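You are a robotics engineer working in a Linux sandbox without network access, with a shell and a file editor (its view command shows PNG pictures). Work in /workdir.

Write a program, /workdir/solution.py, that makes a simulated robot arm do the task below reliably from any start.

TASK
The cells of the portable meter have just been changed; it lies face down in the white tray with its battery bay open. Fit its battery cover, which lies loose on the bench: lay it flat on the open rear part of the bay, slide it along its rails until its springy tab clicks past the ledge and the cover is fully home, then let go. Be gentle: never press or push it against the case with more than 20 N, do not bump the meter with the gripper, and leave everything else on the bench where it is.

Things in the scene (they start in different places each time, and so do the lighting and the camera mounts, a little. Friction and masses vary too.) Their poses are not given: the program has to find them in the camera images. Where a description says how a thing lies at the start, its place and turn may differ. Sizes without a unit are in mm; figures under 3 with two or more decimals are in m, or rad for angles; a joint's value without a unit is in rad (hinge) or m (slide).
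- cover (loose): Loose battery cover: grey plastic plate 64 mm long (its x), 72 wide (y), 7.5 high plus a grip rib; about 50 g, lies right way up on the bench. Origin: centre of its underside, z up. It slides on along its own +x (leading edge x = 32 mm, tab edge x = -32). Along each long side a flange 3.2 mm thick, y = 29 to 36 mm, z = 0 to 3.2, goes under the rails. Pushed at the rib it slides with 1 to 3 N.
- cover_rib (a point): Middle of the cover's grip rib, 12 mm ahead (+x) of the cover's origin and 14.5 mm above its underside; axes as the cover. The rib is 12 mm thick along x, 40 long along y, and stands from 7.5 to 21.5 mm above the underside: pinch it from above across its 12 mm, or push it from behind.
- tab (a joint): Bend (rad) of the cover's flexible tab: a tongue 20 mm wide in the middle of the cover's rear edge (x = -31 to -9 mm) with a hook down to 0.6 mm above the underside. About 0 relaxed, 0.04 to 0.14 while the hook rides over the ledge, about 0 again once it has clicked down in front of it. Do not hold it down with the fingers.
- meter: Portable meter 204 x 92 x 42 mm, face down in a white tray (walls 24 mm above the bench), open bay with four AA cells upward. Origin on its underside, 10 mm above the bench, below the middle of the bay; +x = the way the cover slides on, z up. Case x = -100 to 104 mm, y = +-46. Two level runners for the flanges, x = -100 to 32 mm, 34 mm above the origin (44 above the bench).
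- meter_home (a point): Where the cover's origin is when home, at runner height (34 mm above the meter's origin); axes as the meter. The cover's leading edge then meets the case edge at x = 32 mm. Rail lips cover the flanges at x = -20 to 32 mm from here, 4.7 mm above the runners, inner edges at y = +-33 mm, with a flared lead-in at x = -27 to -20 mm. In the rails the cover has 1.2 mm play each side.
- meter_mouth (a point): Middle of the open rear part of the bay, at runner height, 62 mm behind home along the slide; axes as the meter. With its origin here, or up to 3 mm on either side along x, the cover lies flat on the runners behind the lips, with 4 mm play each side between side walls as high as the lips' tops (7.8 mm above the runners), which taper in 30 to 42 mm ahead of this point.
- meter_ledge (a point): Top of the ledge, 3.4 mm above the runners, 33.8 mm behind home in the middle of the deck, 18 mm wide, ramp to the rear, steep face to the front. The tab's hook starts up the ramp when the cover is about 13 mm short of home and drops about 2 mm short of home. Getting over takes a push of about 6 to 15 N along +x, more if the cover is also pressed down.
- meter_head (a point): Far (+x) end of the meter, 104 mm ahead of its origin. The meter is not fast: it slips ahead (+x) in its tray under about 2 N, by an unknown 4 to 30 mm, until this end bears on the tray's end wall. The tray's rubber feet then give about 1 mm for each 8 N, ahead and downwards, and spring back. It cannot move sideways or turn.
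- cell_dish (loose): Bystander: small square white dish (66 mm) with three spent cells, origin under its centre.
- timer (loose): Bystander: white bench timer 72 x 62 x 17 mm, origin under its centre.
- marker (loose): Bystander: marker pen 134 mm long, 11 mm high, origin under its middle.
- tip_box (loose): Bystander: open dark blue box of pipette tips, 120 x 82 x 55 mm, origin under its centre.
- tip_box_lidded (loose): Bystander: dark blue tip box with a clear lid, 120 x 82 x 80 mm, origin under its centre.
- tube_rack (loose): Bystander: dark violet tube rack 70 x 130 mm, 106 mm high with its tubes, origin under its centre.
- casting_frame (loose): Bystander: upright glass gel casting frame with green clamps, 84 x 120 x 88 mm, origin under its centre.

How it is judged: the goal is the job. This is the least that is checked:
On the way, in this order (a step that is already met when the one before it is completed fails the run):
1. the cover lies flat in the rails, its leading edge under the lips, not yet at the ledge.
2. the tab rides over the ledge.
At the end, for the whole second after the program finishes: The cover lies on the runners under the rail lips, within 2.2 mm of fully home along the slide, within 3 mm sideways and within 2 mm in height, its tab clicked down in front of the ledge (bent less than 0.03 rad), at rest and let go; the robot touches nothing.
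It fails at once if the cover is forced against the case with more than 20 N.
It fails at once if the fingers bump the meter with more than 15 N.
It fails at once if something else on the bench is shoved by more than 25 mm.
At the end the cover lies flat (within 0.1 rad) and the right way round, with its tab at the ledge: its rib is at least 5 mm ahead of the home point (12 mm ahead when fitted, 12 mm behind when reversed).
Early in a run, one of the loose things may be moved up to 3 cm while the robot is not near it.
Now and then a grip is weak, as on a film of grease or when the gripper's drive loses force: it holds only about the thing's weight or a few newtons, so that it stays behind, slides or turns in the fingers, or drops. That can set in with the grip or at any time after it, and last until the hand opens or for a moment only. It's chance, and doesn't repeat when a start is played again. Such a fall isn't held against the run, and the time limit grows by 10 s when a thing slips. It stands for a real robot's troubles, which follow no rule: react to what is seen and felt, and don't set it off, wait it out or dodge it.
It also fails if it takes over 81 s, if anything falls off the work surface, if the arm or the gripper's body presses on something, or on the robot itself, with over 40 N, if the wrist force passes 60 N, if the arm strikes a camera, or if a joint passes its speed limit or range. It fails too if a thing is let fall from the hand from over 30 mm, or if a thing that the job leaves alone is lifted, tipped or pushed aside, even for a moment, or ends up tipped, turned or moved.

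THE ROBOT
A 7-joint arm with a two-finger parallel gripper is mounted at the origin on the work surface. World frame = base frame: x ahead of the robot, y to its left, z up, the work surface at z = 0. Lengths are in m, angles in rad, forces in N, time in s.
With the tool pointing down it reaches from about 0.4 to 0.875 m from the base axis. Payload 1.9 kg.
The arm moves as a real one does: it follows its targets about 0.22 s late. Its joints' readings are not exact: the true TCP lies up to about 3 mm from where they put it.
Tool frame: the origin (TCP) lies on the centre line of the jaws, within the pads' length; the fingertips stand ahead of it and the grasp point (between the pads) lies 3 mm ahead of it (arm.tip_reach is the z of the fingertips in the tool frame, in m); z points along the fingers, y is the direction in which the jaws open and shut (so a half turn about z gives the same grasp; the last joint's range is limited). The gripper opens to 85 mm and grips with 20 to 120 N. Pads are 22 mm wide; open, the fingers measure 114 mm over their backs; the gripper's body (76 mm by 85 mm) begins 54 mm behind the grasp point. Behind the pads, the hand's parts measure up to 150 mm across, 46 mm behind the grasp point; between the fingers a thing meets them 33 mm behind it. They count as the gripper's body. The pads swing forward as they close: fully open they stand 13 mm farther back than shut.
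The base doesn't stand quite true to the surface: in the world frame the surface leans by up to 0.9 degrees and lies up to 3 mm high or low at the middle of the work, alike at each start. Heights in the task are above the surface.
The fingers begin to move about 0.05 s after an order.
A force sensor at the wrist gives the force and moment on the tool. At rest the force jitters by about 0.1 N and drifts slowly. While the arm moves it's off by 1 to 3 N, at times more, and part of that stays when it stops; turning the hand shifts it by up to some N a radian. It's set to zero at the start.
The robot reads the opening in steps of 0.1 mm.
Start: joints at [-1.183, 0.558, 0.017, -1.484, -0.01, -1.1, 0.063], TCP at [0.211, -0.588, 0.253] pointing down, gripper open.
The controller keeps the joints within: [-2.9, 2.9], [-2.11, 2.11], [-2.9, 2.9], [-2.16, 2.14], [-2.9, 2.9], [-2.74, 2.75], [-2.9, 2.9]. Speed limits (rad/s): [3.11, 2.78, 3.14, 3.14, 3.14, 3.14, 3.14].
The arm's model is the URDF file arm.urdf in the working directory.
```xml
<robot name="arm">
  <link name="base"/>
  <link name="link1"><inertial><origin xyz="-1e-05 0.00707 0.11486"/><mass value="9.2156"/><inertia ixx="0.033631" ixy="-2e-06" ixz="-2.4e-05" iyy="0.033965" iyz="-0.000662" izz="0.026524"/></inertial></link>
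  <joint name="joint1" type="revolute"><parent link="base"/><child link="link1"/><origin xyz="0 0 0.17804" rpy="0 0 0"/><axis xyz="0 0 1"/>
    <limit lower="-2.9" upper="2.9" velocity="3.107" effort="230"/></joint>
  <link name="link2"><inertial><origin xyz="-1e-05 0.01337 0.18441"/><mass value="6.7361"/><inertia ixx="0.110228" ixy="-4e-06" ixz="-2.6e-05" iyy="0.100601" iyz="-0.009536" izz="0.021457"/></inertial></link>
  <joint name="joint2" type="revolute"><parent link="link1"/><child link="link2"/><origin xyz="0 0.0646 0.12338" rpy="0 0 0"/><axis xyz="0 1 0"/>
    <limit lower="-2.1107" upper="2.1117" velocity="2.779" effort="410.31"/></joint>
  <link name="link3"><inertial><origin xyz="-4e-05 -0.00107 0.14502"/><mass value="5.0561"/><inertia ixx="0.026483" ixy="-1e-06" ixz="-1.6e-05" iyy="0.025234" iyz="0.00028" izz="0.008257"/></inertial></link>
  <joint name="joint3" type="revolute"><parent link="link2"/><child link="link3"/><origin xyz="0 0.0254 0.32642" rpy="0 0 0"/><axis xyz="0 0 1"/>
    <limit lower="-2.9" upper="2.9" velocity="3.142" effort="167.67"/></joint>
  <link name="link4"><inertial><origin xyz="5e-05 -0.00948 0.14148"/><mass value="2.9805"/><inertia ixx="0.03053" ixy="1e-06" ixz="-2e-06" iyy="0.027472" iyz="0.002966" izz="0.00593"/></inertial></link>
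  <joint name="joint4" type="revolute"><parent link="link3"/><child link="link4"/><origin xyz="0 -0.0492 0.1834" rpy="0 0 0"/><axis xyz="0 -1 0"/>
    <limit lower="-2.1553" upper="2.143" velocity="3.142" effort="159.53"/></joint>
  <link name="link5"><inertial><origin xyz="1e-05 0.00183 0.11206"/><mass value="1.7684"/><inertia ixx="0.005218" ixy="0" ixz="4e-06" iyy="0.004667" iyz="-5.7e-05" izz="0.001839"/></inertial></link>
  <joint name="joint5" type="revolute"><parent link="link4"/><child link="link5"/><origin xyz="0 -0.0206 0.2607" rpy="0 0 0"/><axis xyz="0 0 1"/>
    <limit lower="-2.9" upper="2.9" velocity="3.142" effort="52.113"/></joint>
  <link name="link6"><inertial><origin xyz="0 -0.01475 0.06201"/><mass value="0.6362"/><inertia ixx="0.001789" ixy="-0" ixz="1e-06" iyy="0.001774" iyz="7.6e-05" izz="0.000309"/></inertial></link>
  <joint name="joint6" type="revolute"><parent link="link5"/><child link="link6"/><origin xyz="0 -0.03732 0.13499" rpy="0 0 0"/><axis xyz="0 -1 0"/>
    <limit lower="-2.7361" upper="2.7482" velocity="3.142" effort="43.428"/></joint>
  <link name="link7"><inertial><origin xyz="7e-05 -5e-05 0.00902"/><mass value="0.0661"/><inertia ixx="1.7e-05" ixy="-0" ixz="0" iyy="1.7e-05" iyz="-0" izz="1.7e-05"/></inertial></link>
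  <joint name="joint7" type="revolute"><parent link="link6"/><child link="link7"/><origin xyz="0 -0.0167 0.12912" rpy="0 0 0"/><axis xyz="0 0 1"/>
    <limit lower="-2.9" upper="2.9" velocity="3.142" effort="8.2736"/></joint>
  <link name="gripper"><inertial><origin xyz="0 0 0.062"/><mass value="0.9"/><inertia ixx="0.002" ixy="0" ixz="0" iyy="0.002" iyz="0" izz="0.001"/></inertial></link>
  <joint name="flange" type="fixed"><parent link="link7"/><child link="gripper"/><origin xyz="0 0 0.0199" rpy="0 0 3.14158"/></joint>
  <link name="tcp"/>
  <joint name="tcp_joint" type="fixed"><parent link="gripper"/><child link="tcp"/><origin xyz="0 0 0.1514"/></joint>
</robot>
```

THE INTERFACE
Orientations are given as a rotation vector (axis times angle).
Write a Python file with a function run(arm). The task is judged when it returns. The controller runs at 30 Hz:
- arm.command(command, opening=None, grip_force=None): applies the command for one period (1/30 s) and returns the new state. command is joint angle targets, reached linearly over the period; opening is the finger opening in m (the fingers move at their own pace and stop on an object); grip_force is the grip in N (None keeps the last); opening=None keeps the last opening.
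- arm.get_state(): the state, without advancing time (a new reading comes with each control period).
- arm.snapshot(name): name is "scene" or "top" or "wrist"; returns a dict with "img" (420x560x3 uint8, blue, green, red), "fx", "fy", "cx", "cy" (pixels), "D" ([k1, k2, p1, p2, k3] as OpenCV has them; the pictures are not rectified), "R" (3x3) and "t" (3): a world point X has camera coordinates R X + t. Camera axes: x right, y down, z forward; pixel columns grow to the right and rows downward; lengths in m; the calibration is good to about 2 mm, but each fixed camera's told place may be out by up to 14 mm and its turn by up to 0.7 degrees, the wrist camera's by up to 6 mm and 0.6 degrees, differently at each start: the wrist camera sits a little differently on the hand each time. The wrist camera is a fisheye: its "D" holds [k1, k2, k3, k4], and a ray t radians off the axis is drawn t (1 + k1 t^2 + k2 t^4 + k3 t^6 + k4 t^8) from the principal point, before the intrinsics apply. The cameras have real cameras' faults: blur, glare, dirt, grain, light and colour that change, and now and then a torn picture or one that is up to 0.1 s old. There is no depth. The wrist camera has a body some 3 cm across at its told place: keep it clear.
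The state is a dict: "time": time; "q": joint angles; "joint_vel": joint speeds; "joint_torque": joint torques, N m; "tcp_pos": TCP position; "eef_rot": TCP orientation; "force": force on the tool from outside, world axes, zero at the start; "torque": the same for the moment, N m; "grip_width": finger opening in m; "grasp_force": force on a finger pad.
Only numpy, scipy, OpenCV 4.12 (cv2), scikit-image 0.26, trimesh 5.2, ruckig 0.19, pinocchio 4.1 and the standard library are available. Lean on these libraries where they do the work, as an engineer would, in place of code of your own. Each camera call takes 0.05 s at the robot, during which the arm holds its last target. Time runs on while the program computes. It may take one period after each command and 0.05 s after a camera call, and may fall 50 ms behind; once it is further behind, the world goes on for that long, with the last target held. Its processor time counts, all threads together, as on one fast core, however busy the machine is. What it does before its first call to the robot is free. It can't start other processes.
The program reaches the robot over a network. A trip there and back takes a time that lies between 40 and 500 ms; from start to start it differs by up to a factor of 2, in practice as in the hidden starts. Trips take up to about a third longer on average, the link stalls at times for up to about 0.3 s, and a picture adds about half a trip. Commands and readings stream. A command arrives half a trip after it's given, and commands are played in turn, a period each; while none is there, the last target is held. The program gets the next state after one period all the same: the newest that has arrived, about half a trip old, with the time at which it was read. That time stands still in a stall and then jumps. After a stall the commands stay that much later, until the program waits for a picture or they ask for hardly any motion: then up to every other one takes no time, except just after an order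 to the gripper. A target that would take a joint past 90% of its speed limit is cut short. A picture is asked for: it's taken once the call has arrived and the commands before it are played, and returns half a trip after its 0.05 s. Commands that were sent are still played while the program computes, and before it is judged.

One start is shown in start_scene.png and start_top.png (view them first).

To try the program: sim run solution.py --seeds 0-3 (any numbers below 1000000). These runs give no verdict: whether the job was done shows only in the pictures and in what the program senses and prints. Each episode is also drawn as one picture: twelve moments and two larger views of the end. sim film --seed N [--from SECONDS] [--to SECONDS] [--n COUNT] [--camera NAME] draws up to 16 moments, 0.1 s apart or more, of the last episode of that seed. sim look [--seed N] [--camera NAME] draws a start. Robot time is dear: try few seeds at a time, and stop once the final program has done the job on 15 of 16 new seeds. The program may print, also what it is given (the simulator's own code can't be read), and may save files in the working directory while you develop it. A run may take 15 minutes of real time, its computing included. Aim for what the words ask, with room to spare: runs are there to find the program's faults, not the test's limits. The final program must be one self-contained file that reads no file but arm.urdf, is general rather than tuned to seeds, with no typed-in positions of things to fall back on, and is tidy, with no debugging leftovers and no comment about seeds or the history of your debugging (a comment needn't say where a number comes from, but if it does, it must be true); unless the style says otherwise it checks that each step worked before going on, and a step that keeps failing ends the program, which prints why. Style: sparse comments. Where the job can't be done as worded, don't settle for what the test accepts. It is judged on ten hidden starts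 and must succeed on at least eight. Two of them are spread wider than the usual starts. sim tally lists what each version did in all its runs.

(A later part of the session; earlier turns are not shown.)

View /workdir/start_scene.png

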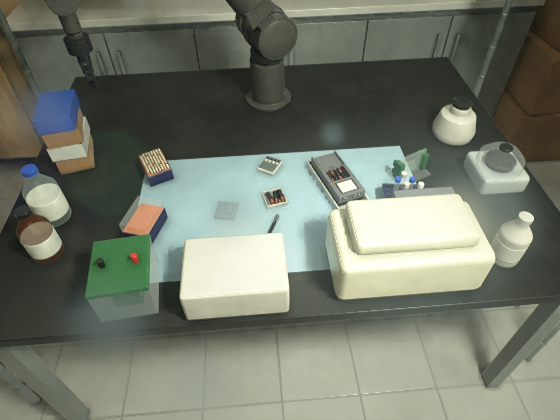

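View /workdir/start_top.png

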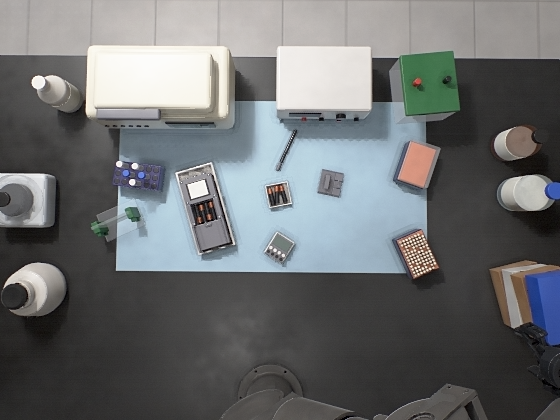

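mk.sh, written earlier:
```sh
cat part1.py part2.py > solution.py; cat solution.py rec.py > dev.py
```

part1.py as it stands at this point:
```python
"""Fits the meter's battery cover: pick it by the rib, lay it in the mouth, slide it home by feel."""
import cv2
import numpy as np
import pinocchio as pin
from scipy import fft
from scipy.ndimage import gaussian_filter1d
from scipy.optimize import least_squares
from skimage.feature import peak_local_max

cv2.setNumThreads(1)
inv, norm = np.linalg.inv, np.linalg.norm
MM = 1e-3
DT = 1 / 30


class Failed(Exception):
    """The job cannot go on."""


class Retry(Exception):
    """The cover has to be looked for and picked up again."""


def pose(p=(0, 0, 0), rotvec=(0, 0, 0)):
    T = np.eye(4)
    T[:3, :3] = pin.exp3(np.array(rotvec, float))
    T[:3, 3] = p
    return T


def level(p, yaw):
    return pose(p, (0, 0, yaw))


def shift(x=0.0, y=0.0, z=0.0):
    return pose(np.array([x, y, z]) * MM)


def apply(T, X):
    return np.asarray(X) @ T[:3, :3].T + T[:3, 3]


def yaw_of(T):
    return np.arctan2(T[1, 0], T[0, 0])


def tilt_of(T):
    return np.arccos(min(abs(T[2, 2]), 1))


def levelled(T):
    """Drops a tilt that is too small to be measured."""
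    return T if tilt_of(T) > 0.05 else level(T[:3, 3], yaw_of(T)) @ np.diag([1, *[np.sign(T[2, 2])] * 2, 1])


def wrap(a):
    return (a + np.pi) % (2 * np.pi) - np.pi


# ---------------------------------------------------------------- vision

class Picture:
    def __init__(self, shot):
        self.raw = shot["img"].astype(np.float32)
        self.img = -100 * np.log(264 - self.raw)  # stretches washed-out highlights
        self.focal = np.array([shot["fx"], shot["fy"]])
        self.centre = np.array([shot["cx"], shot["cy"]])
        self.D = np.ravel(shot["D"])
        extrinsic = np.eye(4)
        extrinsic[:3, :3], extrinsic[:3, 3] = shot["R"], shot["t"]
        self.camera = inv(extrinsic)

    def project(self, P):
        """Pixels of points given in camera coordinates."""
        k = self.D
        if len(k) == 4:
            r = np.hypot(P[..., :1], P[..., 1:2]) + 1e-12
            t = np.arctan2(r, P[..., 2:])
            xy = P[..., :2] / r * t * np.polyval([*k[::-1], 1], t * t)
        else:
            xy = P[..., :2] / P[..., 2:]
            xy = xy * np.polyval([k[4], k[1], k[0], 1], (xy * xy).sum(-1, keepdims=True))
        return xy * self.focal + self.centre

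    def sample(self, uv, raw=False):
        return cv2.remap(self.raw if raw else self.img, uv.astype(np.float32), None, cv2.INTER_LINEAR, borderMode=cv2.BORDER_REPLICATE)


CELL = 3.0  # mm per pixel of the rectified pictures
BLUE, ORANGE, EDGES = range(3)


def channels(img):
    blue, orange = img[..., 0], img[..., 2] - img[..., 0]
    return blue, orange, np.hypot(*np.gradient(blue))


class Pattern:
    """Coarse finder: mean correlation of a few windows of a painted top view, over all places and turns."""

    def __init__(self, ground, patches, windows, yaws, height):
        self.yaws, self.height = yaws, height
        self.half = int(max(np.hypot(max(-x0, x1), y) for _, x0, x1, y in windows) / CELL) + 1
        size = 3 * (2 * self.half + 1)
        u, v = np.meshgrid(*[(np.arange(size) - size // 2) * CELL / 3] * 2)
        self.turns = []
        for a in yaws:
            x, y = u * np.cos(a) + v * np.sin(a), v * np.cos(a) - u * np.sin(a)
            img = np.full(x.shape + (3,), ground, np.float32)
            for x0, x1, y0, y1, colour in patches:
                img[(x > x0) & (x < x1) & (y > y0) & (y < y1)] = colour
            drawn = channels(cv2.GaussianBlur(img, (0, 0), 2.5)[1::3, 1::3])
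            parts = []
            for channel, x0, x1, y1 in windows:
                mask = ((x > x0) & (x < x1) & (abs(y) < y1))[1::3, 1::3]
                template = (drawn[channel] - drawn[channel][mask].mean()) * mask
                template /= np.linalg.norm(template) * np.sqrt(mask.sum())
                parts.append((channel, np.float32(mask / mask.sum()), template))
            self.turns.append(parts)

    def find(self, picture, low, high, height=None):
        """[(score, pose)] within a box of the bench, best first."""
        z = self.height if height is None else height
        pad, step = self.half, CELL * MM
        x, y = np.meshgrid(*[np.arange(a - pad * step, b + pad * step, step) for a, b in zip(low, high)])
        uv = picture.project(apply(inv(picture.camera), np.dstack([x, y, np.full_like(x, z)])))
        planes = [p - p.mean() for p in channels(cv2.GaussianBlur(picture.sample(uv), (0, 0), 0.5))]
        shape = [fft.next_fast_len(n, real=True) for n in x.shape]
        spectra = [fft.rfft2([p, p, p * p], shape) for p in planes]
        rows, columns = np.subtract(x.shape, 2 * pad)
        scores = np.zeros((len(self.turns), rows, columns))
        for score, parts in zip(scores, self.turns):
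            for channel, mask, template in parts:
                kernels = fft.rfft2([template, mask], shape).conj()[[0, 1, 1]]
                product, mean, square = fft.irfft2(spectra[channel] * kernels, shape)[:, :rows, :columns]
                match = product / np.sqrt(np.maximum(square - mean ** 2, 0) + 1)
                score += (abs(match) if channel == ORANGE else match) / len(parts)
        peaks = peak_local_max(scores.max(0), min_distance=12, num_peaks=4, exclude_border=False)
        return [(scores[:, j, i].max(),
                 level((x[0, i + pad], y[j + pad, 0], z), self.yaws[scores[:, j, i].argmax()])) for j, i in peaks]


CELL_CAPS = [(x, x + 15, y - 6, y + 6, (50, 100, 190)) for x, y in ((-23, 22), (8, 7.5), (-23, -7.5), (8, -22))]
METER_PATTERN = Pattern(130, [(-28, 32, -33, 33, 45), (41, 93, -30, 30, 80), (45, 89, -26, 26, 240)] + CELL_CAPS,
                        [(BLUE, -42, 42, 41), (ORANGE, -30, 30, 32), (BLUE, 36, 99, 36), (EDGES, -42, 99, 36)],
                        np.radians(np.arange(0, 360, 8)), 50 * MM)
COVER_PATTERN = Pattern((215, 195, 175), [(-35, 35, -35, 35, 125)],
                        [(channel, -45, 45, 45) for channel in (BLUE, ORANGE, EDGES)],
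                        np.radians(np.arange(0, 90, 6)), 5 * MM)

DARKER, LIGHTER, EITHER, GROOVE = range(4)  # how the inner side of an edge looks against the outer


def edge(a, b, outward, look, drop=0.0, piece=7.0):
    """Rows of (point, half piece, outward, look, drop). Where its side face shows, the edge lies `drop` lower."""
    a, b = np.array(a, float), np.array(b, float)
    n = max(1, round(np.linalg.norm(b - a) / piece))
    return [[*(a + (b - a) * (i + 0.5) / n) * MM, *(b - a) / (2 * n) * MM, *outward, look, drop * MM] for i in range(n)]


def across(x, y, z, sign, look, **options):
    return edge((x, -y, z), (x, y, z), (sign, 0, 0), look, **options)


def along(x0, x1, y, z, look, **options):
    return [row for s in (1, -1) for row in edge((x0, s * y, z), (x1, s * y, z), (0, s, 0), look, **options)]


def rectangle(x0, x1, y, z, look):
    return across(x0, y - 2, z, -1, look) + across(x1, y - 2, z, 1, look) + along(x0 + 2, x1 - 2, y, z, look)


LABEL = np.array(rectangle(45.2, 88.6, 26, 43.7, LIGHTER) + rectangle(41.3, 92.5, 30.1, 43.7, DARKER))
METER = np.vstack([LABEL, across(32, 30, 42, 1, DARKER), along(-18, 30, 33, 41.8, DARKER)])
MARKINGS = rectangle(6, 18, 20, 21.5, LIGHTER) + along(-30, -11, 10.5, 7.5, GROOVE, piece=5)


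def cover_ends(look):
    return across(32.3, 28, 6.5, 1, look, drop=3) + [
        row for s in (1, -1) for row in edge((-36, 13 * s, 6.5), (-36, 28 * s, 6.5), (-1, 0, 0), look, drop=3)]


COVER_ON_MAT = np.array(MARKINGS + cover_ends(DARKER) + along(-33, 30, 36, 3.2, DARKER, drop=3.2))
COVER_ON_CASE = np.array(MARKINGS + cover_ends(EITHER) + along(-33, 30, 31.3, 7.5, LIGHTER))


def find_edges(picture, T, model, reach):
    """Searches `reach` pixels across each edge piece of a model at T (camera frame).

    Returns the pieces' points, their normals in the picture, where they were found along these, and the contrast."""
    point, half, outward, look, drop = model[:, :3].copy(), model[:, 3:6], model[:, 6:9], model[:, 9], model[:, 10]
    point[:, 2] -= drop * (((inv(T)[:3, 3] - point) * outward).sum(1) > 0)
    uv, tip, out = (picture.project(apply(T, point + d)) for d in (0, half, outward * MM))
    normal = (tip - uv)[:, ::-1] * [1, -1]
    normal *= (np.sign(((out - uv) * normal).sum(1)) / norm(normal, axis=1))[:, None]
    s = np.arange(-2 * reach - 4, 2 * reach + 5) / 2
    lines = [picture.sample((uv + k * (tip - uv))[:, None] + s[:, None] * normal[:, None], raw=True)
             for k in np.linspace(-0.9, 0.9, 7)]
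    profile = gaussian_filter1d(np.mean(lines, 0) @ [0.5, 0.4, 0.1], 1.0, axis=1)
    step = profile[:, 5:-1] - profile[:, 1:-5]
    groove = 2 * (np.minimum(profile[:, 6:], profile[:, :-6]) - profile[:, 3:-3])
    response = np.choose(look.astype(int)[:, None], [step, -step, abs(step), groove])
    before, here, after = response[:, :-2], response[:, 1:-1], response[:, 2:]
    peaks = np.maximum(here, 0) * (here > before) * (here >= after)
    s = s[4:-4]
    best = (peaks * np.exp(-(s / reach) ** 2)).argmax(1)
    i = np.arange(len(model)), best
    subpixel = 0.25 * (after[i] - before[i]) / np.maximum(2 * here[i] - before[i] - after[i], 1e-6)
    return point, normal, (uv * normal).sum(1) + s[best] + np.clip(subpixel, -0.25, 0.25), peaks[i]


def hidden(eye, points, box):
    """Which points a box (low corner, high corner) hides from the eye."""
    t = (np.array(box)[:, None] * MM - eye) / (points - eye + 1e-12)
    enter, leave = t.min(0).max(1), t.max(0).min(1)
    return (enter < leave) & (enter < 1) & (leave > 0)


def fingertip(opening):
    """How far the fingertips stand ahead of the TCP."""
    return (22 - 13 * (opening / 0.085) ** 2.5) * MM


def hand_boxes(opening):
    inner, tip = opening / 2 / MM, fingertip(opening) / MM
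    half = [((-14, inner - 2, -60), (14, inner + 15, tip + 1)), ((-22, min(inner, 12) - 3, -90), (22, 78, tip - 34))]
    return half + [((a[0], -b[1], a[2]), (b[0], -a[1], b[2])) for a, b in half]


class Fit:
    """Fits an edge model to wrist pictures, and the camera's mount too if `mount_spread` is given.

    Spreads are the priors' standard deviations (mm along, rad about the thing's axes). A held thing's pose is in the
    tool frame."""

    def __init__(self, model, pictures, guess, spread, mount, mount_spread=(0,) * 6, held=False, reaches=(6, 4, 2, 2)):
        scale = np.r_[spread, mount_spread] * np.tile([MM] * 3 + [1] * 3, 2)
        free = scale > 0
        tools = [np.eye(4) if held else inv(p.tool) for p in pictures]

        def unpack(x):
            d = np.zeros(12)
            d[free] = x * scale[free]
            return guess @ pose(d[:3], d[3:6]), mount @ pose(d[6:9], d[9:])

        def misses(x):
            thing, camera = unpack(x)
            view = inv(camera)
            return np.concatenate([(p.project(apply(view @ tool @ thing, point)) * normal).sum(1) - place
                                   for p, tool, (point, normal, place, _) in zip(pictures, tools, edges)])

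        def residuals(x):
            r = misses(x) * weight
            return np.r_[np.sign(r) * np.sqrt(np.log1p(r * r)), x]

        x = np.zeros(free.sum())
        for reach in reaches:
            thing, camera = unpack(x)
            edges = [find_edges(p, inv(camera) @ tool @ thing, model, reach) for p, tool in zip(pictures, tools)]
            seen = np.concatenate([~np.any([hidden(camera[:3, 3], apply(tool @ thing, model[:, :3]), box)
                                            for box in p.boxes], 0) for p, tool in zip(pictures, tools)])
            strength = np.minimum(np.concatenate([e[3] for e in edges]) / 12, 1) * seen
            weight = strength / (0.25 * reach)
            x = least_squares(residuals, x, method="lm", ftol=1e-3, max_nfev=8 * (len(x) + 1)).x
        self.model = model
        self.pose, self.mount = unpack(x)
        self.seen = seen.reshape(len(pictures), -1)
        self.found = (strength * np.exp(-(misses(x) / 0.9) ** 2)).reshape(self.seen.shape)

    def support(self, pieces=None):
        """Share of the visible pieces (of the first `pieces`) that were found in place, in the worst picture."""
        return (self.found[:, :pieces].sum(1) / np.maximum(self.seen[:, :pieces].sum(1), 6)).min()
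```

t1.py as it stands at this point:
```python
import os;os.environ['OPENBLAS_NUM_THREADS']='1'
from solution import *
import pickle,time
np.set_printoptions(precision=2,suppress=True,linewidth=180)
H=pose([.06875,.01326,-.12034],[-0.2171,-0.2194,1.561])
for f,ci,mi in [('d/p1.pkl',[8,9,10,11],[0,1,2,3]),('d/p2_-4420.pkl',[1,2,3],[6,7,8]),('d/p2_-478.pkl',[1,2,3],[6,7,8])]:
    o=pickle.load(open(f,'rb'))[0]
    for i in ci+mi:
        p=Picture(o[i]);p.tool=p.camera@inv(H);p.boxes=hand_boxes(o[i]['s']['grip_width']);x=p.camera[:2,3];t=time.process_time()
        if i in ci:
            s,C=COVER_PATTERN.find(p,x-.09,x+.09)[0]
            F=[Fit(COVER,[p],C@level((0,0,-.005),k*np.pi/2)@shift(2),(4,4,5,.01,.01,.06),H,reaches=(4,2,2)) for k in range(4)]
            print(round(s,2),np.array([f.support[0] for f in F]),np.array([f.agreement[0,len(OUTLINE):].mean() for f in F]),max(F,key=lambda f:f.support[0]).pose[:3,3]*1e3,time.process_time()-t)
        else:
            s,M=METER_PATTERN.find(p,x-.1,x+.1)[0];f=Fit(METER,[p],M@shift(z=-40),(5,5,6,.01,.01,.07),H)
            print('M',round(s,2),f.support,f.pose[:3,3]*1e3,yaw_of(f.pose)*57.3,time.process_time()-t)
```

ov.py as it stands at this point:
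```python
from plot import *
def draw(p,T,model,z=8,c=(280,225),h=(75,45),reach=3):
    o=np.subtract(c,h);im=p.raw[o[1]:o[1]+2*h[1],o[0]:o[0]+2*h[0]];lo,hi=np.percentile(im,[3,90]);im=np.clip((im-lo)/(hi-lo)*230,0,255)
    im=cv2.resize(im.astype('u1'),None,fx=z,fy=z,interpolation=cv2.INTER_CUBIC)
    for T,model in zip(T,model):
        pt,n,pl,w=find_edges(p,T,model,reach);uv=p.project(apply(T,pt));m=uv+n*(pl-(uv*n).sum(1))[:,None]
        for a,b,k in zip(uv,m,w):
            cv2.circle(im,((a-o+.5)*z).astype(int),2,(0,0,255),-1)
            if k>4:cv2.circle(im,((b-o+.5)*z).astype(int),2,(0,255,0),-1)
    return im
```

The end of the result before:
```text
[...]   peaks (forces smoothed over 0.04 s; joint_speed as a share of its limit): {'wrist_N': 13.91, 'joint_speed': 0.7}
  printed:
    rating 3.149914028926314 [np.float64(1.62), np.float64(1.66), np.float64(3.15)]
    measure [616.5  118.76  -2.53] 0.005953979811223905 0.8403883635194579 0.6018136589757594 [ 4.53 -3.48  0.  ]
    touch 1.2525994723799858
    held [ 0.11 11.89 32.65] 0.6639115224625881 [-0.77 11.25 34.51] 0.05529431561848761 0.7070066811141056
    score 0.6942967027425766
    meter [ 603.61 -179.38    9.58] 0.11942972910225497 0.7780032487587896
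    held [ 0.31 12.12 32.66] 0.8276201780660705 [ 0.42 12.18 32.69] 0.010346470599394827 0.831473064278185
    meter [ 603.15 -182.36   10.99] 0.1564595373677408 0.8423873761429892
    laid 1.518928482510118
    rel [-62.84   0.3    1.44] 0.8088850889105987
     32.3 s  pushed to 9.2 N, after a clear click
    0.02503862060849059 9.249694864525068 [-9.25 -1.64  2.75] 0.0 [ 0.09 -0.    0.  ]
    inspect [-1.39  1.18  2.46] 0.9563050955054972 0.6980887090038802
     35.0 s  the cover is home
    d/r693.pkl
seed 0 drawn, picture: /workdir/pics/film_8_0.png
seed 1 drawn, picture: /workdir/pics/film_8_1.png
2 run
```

```bash
cd /workdir; python plot.py d/r693.pkl 22-33.5; cp m.png m3.png; python plot.py d/r2105.pkl 8-14 24-36 39-48; python -c "
import cv2,numpy as np
cv2.imwrite('m.png',np.vstack([cv2.imread('m.png')[:1180],cv2.imread('m3.png')]))"
```

View /workdir/m.png

View /workdir/m2.png

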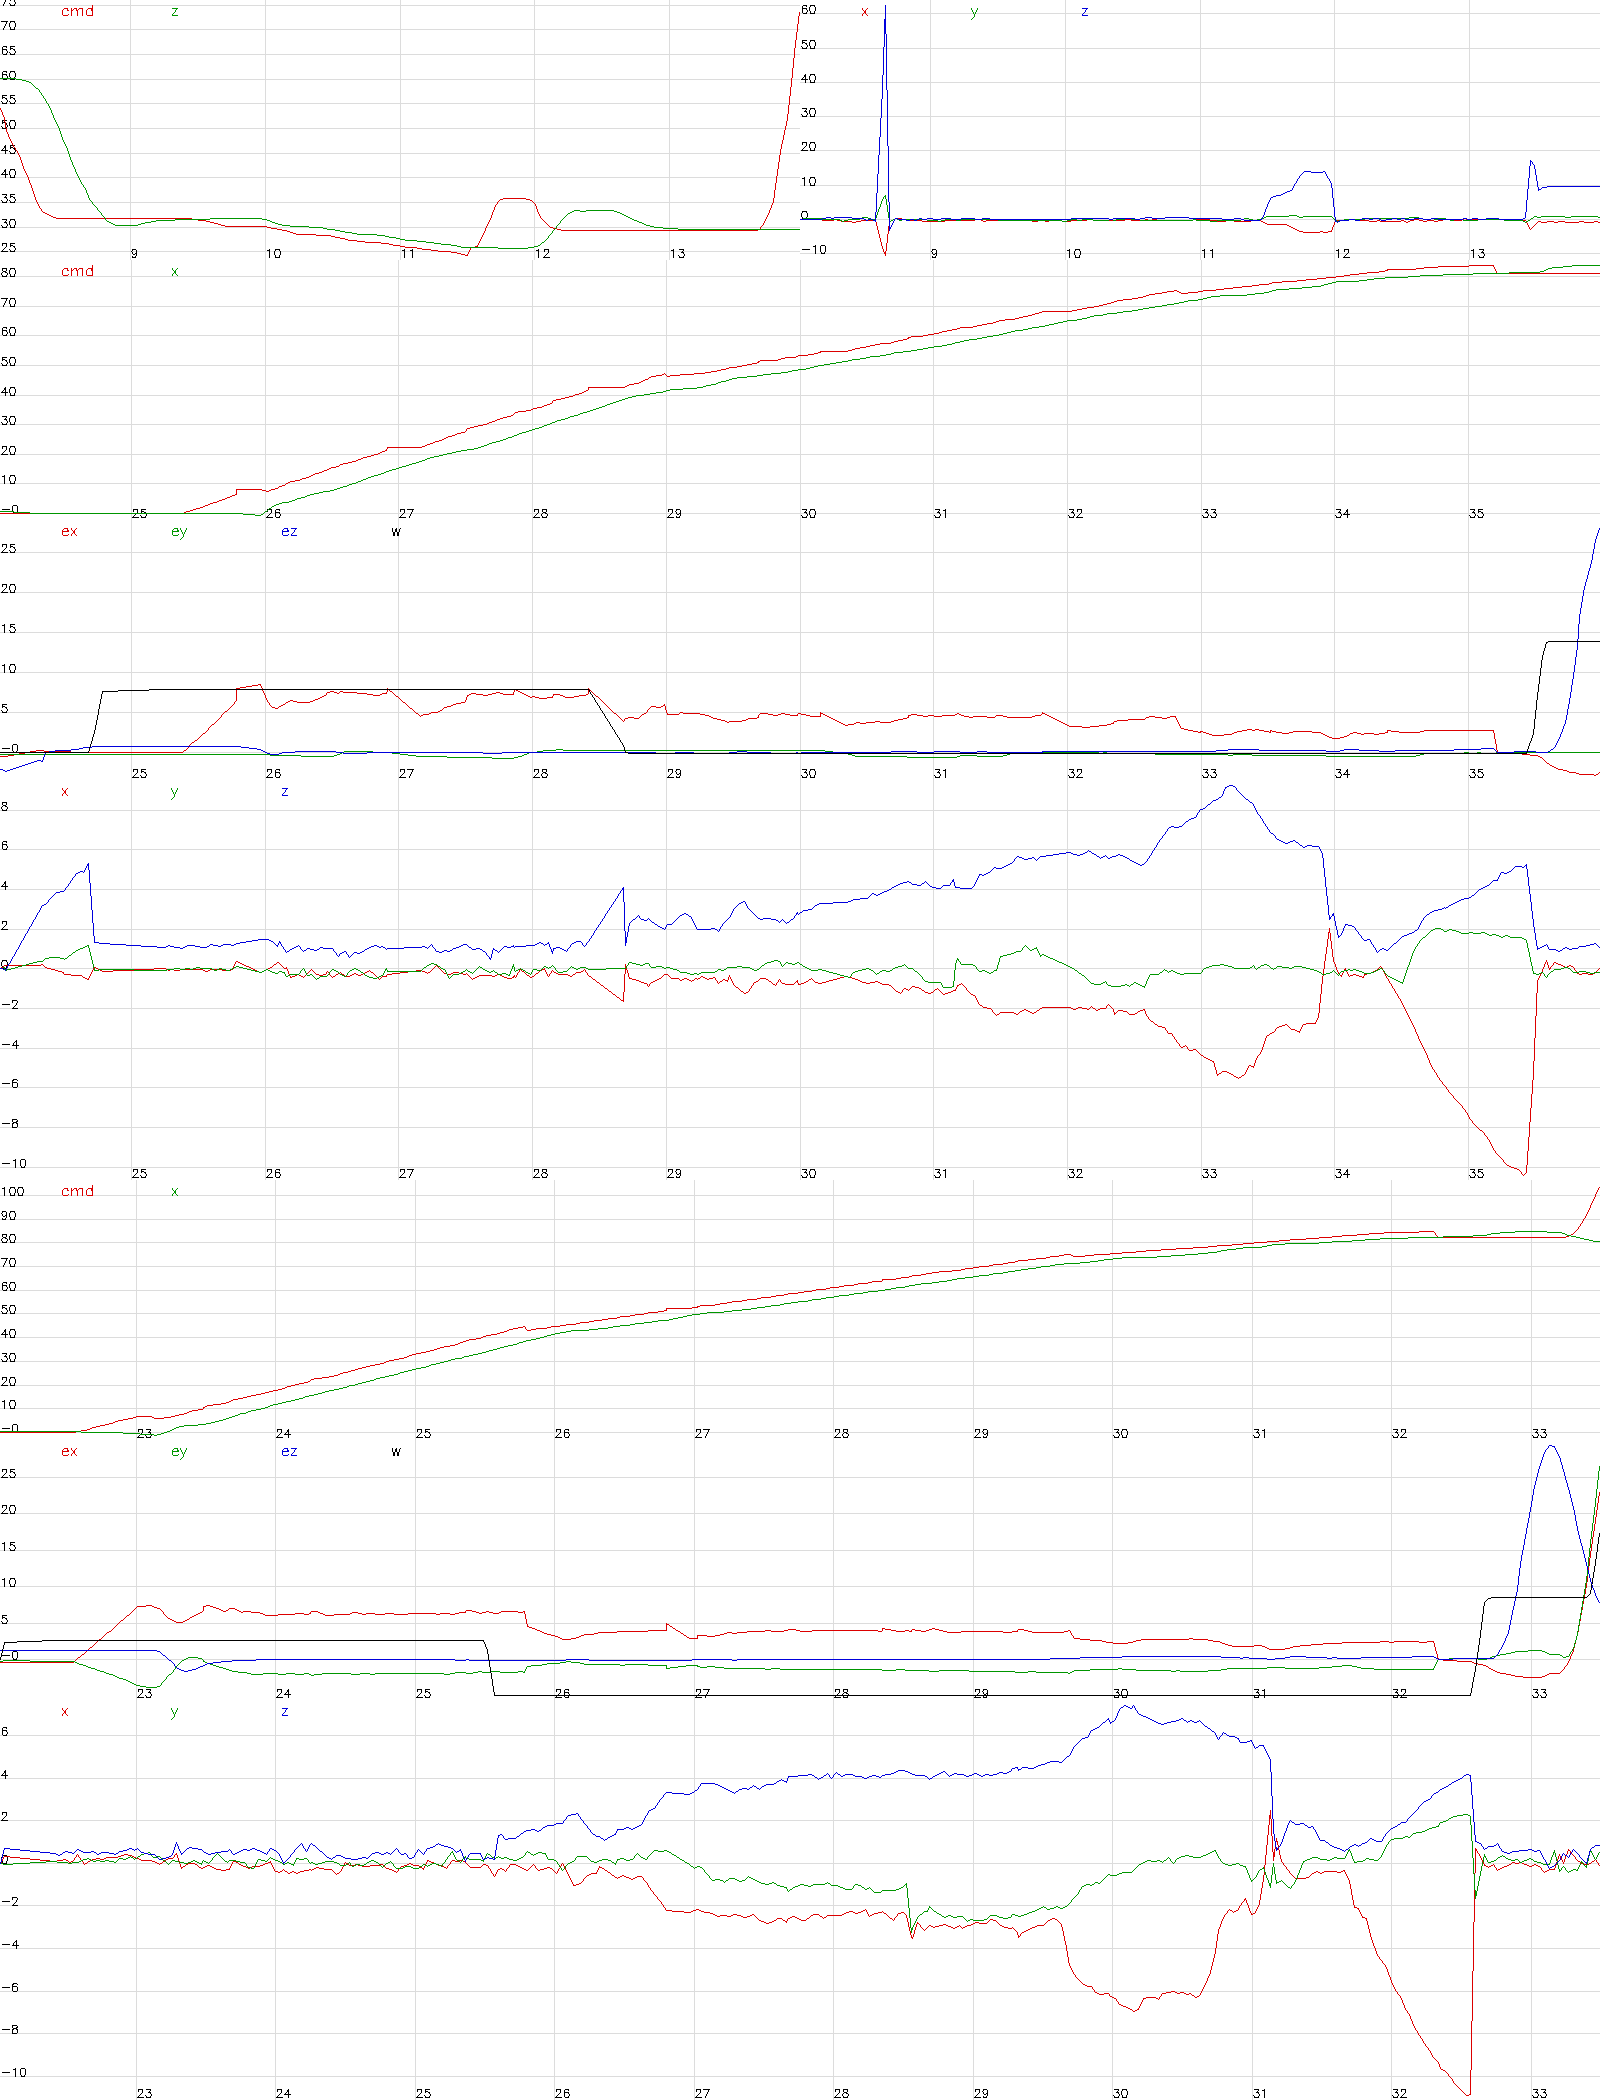

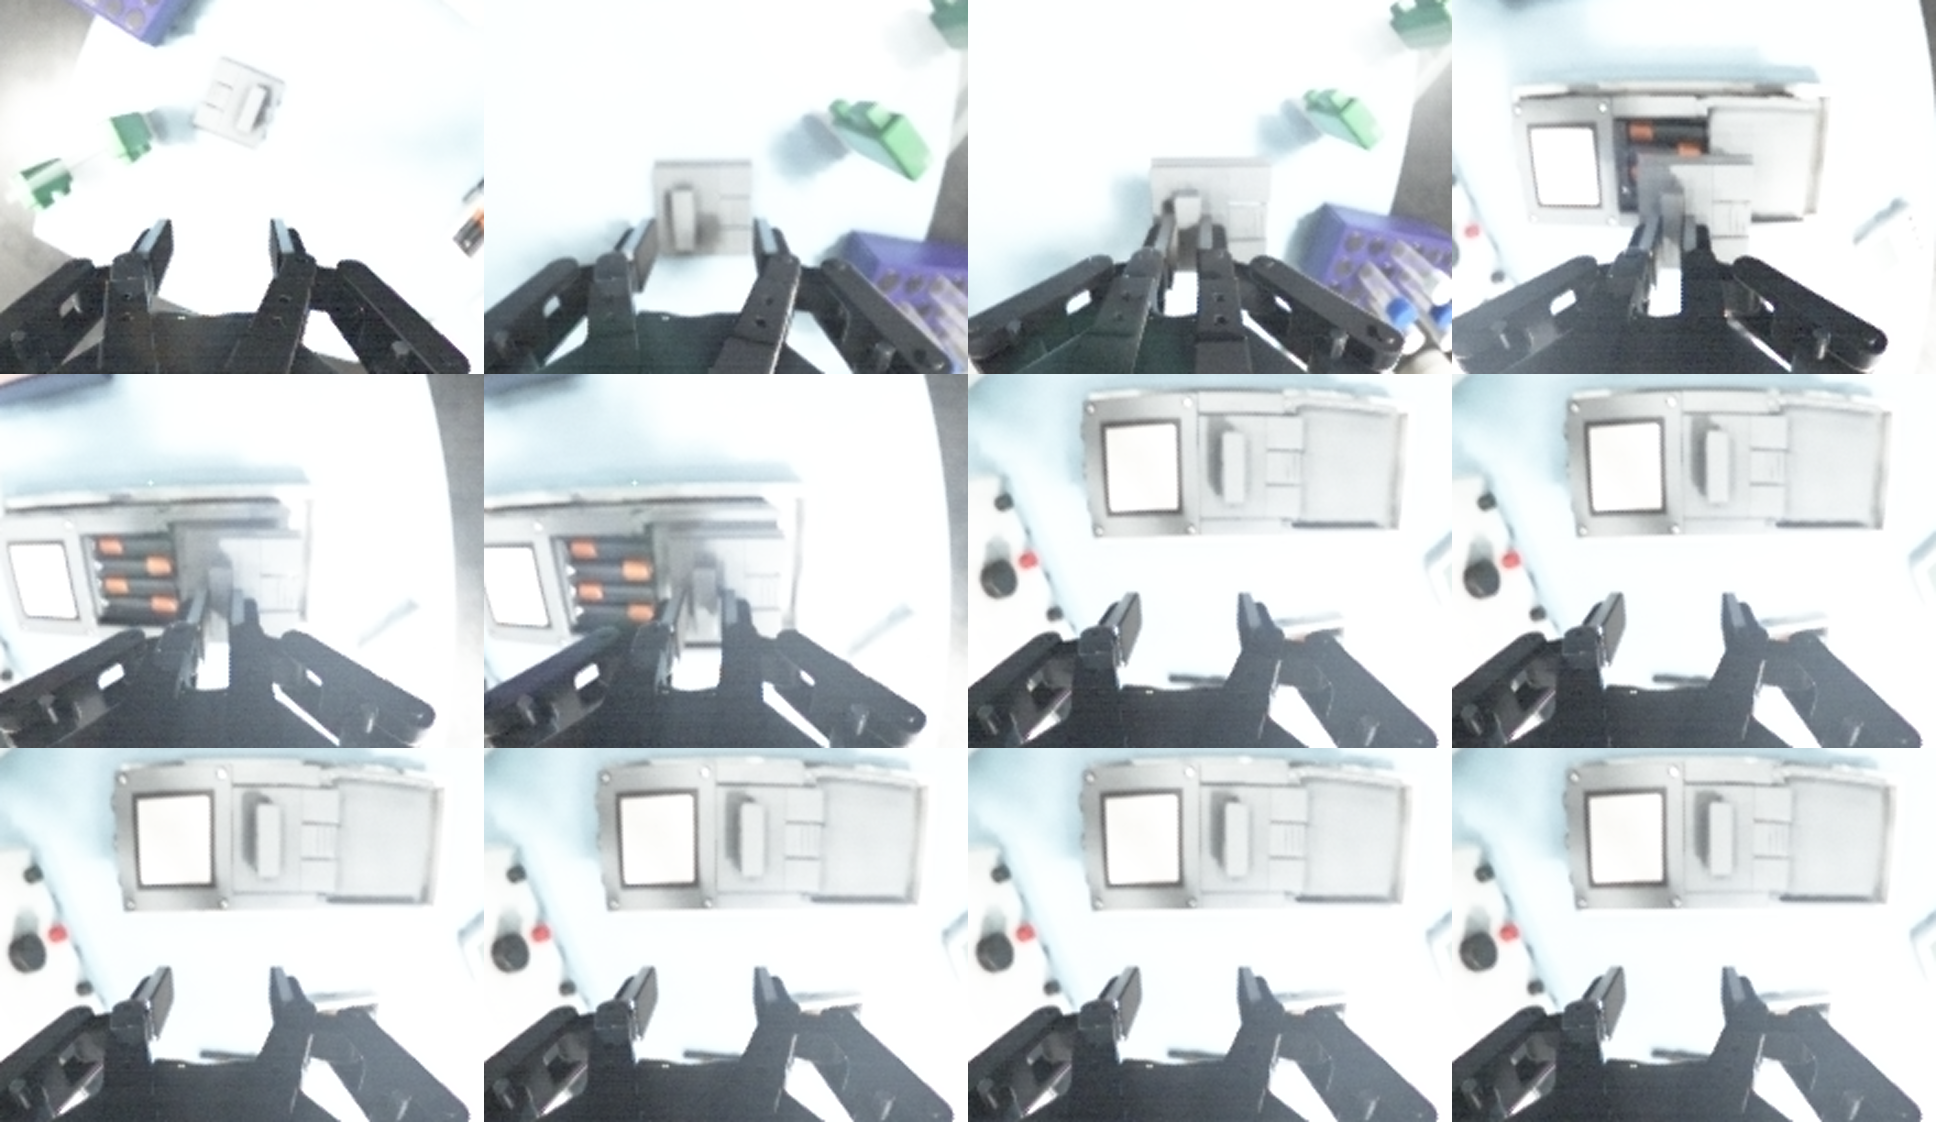

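```bash
cd /workdir; python - <<'E'
s=open('part1.py').read()
a=s.index("def find_edges");b=s.index("def hidden")
s=s[:a]+'''def find_edges(picture, T, model, reach, seen):
    """Searches `reach` pixels across each edge piece of a model at T (camera frame).

    A wide search first finds the shift and turn that suit all the `seen` pieces best, and stays close to that.
    Returns the pieces' points, their normals in the picture, where they were found along these, and how clearly."""
    point, half, outward, look, drop = model[:, :3].copy(), model[:, 3:6], model[:, 6:9], model[:, 9], model[:, 10]
    point[:, 2] -= drop * (((inv(T)[:3, 3] - point) * outward).sum(1) > 0)
    uv, tip, out = (picture.project(apply(T, point + d)) for d in (0, half, outward * MM))
    normal = (tip - uv)[:, ::-1] * [1, -1]
    normal *= (np.sign(((out - uv) * normal).sum(1)) / norm(normal, axis=1))[:, None]
    s = np.arange(-2 * reach - 4, 2 * reach + 5) / 2
    lines = [picture.sample((uv + k * (tip - uv))[:, None] + s[:, None] * normal[:, None], raw=True)
             for k in np.linspace(-0.9, 0.9, 7)]
    profile = gaussian_filter1d(np.mean(lines, 0) @ [0.5, 0.4, 0.1], 1.0, axis=1)
    step = profile[:, 5:-1] - profile[:, 1:-5]
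    groove = 2 * (np.minimum(profile[:, 6:], profile[:, :-6]) - profile[:, 3:-3])
    response = np.choose(look.astype(int)[:, None], [step, -step, abs(step), groove])
    before, here, after = response[:, :-2], response[:, 1:-1], response[:, 2:]
    peaks = np.maximum(here, 0) * (here > before) * (here >= after)
    clarity = np.tanh(peaks / 12) * seen[:, None]
    s, pieces, expected = s[4:-4], np.arange(len(model)), np.zeros(len(model))
    if reach > 2:
        arm = uv - uv.mean(0)
        effect = np.c_[normal, arm[:, 0] * normal[:, 1] - arm[:, 1] * normal[:, 0]]
        shifts = np.linspace(1 - reach, reach - 1, 3 * reach - 2)
        trials = np.stack(np.meshgrid(shifts, shifts, np.linspace(-0.08, 0.08, 9)), -1).reshape(-1, 3) @ effect.T
        votes = gaussian_filter1d(clarity, 1.5, axis=1, mode="constant")
        index = np.clip(np.rint(2 * (trials + reach)).astype(int), 0, len(s) - 1)
        expected = trials[votes[pieces, index].sum(1).argmax()]
    best = (peaks * np.exp(-((s - expected[:, None]) / 1.5) ** 2)).argmax(1)
    i = pieces, best
    subpixel = 0.25 * (after[i] - before[i]) / np.maximum(2 * here[i] - before[i] - after[i], 1e-6)
    place = (uv * normal).sum(1) + s[best] + np.clip(subpixel, -0.25, 0.25)
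    return point, normal, place, clarity[i] * (abs(s[best] - expected) < 2.5)


'''+s[b:]
a=s.index("        for reach in reaches:");b=s.index("        self.model = model")
s=s[:a]+'''        for width in reach, 2, 2:
            thing, camera = unpack(x)
            seen = np.array([~np.any([hidden(camera[:3, 3], apply(tool @ thing, model[:, :3]), box)
                                      for box in p.boxes], 0) for p, tool in zip(pictures, tools)])
            edges = [find_edges(p, inv(camera) @ tool @ thing, model, width, visible)
                     for p, tool, visible in zip(pictures, tools, seen)]
            clarity = np.concatenate([e[3] for e in edges])
            x = least_squares(residuals, x, method="lm", ftol=1e-3, max_nfev=8 * (len(x) + 1)).x
'''+s[b:]
s=s.replace('''            r = misses(x) * weight
            return np.r_[np.sign(r) * np.sqrt(np.log1p(r * r)), x]''','''            r = misses(x) * clarity / 0.5
            return np.r_[r if width > 2 else np.sign(r) * np.sqrt(np.log1p(r * r)), x]''')
s=s.replace("held=False, reaches=(6, 4, 2, 2))","held=False, reach=6)")
s=s.replace("self.seen = seen.reshape(len(pictures), -1)\n        self.found = (strength *","self.seen = seen\n        self.found = (clarity *")
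open('part1.py','w').write(s)
E
sh mk.sh; cat > t2.py <<'E'
import os;os.environ['OPENBLAS_NUM_THREADS']='1'
from ov import *
import time
rng=np.random.default_rng(0)
def pics_of(f):
    pics,log,*_=load(f);P=[Picture(c) for c in pics]
    k=[c['n'] for c in pics].index('wrist');s=log[pics[k]['i']][2];H=inv(pose(s['tcp_pos'],s['eef_rot']))@P[k].camera
    for p,c in zip(P,pics):p.tool=p.camera@inv(H);p.boxes=hand_boxes(log[c['i']][2]['grip_width'])
    return P[k-1:],H
if __name__=='__main__':
  for f,ins in (('d/r2105.pkl',8),('d/r693.pkl',8)):
    P,H=pics_of(f);x=P[2].camera[:2,3]
    s,T=COVER_PATTERN.find(P[2],x-.07,x+.07)[0];t=time.process_time()
    F=[Fit(COVER_ON_MAT,[P[2]],T@level((0,0,-.005),k*np.pi/2)@shift(2),(4,4,5,.01,.01,.06),H,reach=5) for k in range(4)]
    print(time.process_time()-t,[(round(f.support(),2),round(f.support(len(MARKINGS)),2)) for f in F]);C=max(F,key=Fit.support).pose
    for _ in range(4):
        f2=Fit(COVER_ON_MAT,P[2:4],C,(8,8,6,.01,.01,.05),H@shift(*rng.normal(0,1.5,2)),(4,4,0,.005,.005,.005),reach=14)
        print(f2.pose[:3,3]*1e3,(inv(H)@f2.mount)[:3,3]*1e3,f2.support(),f2.support(len(MARKINGS)))
    m=f2.mount;held=inv(shift(z=32.3)@shift(12)@level((0,0,0),-np.pi/2)@DOWN)
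    for k in (4,5,6,7):
      for mod in (COVER_ON_MAT,COVER_ON_CASE):
        g=Fit(mod,[P[k]],held,(2,3,.7,.01,.005,.005),m,held=True,reach=7);print(k,g.pose[:3,3]*1e3,round(g.support(),2),end='   ')
      print()
    x=P[5].camera[:2,3];s,M=METER_PATTERN.find(P[5],x-.1,x+.1)[0]
    for k in 5,6:P[k].boxes+=[HELD_COVER_BOX]
    for pp in P[5:6],P[6:7],P[5:7]:
        g=Fit(METER,pp,M@shift(z=-40),(5,5,6,.01,.01,.07),m,reach=8);print('M',g.pose[:3,3]*1e3,yaw_of(g.pose),g.support())
    M=g.pose
    for p in P[ins:]:
        me=max((Fit(LABEL,[p],M@shift(x),(8,2,2,.003,.003,.005),m,reach=8) for x in (5,15,25)),key=Fit.support)
        g=Fit(COVER_ON_CASE,[p],me.pose@shift(-5,0,34),(5,1.5,1,.01,.01,.01),m,reach=10)
        print('home',(inv(M)@me.pose)[:3,3]*1e3,(inv(me.pose)@g.pose)[:3,3]*1e3,me.support(),g.support())
E
python t2.py
```

```text
0.19638797800000019 [(np.float64(0.36), np.float64(0.1)), (np.float64(0.36), np.float64(0.19)), (np.float64(0.34), np.float64(0.09)), (np.float64(0.67), np.float64(0.85))]
[591.23 285.04  -5.66] [ 7.67 -4.65 -0.  ] 0.5711322423869906 0.5701743554066209
[591.24 285.05  -5.66] [ 7.73 -4.62 -0.  ] 0.5705521288488913 0.5697741476078088
[591.24 285.04  -5.63] [ 7.6  -4.59 -0.  ] 0.5718140806983021 0.5721508878395164
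[591.25 285.07  -5.65] [ 7.79 -4.52  0.  ] 0.5701904396794678 0.5698429273996337
4 [ 2.04 15.59 32.22] 0.49   4 [ 2.9  15.62 32.22] 0.39   
5 [ 4.79 17.49 32.62] 0.34   5 [ 4.34 11.62 32.51] 0.61   
6 [ 8.79  8.01 32.26] 0.48   6 [ 4.49  8.12 32.35] 0.41   
7 [ 7.92 10.84 32.25] 0.44   7 [ 4.23 15.11 32.59] 0.48   
M [ 591.95 -199.11   12.38] -0.3000910379771903 0.9711993622436793
M [ 590.31 -199.21   14.22] -0.3006728814922547 0.9075343665846807
M [ 592.05 -199.28   12.03] -0.30076577853050823 0.8819996846613007
home [ 8.97  0.29 -2.08] [-0.37  0.15 34.01] 0.9757690307582632 0.67457665185764
home [ 8.96  0.27 -2.08] [-0.44  0.19 34.08] 0.97748770027044 0.6533010019941563
home [ 8.99  0.26 -2.35] [-0.42  0.04 34.06] 0.9747277803028257 0.6735864897282379
home [ 8.93  0.26 -2.17] [-0.5   0.09 34.22] 0.9717208277056518 0.6892968966194839
home [ 8.96  0.26 -2.23] [-0.49  0.1  34.36] 0.9694632096331904 0.6807013253412927
home [ 8.97  0.26 -2.25] [-0.58  0.2  34.52] 0.9736629403556663 0.6833337910045505
0.20038253899999958 [(np.float64(0.59), np.float64(0.09)), (np.float64(0.5), np.float64(0.05)), (np.float64(0.82), np.float64(0.66)), (np.float64(0.52), np.float64(0.1))]
[616.49 118.88  -2.56] [ 4.72 -3.88  0.  ] 0.799382909072813 0.5455537284159305
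[616.51 118.84  -2.55] [ 4.72 -3.73  0.  ] 0.7996661224855035 0.5463897309526089
[616.47 118.82  -2.52] [ 4.53 -3.75  0.  ] 0.7987174434852816 0.5446631355602053
[616.48 118.86  -2.54] [ 4.65 -3.82  0.  ] 0.7993167390119931 0.5455857599380656
4 [ 0.6  12.24 32.45] 0.63   4 [ 1.37 12.16 32.44] 0.41   
5 [ 1.28 12.42 32.28] 0.29   5 [ 0.79 12.36 32.36] 0.52   
6 [ 2.09 12.07 32.15] 0.36   6 [ 0.88 12.27 32.61] 0.75   
7 [ 3.75 12.66 32.1 ] 0.51   7 [ 0.85 12.46 32.2 ] 0.72   
M [ 603.63 -179.47    8.31] 0.1196292931962386 0.7695355870790573
M [ 602.8  -181.83   10.42] 0.14646651775564654 0.8221358795976328
M [ 603.21 -182.47    9.71] 0.15738313098425474 0.8142620558180201
home [24.35  0.07 -1.89] [-1.34  1.21 34.56] 0.9551594119661342 0.6173134522259847
home [24.33  0.08 -1.83] [-1.48  0.99 34.59] 0.9512823560924575 0.6579579369904885
```

```bash
cd /workdir; sed -i 's/find_edges(p,T,model,reach)/find_edges(p,T,model,reach,np.ones(len(model)))/; s/k>4/k>.3/; s/reach=3/reach=2/' ov.py; python - <<'E'
from t2 import *
P,H=pics_of('d/r2105.pkl');print(H)
pics,log,C,t,Pp,F,W=load('d/r2105.pkl')
for c,p in zip(pics[2:6],P[2:6]):
    i=c['i'];print(p.tool[:3,3]*1e3,C[i]*1e3,Pp[i-1]*1e3,Pp[i]*1e3,t[i-1],t[i])
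I=[]
for k in 2,3:
    x=P[k].camera[:2,3];s,T=COVER_PATTERN.find(P[k],x-.09,x+.09)[0]
    f=max([Fit(COVER_ON_MAT,[P[k]],T@level((0,0,-.005),j*np.pi/2)@shift(2),(4,4,5,.01,.01,.06),H,reach=5) for j in range(4)],key=Fit.support)
    print(f.pose[:3,3]*1e3,f.support());T=inv(P[k].camera)@f.pose
    I.append(draw(P[k],[T],[COVER_ON_MAT],z=6,c=P[k].project(T[:3,3]).astype(int)))
held=inv(shift(z=32.3)@shift(12)@level((0,0,0),-np.pi/2)@DOWN)
for m in H@shift(7.7,-4.6),H@shift(-1.9,-4.2):I.append(draw(P[4],[inv(m)@held],[COVER_ON_MAT],z=6))
cv2.imwrite('m.png',np.vstack([np.hstack(I[:2]),np.hstack(I[2:])]))
E
```

View /workdir/m.png

```text
[[-0.   -0.96 -0.27  0.07]
 [ 1.   -0.   -0.    0.01]
 [ 0.   -0.27  0.96 -0.12]
 [ 0.    0.    0.    1.  ]]
[529.23 273.46 150.42] [529.43 273.72 150.  ] [528.9  272.25 151.01] [529.26 273.8  150.13] 3.7417 4.1083
[583.88 278.98  61.32] [583.53 278.66  59.96] [583.77 278.37  62.06] [583.64 278.85  60.51] 7.4333 7.7833
[591.84 273.56 102.76] [592.31 272.95 105.  ] [591.98 276.43  96.31] [591.89 272.98 103.52] 14.5083 14.8833
[ 599.04 -176.19  116.53] [ 599.06 -175.99  116.34] [ 599.27 -175.76  116.68] [ 598.97 -176.24  116.45] 19.425 19.7583
[582.71 290.69  -4.43] 0.6713408997058444
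[596.92 276.94  -5.68] 0.6730483890300317
```

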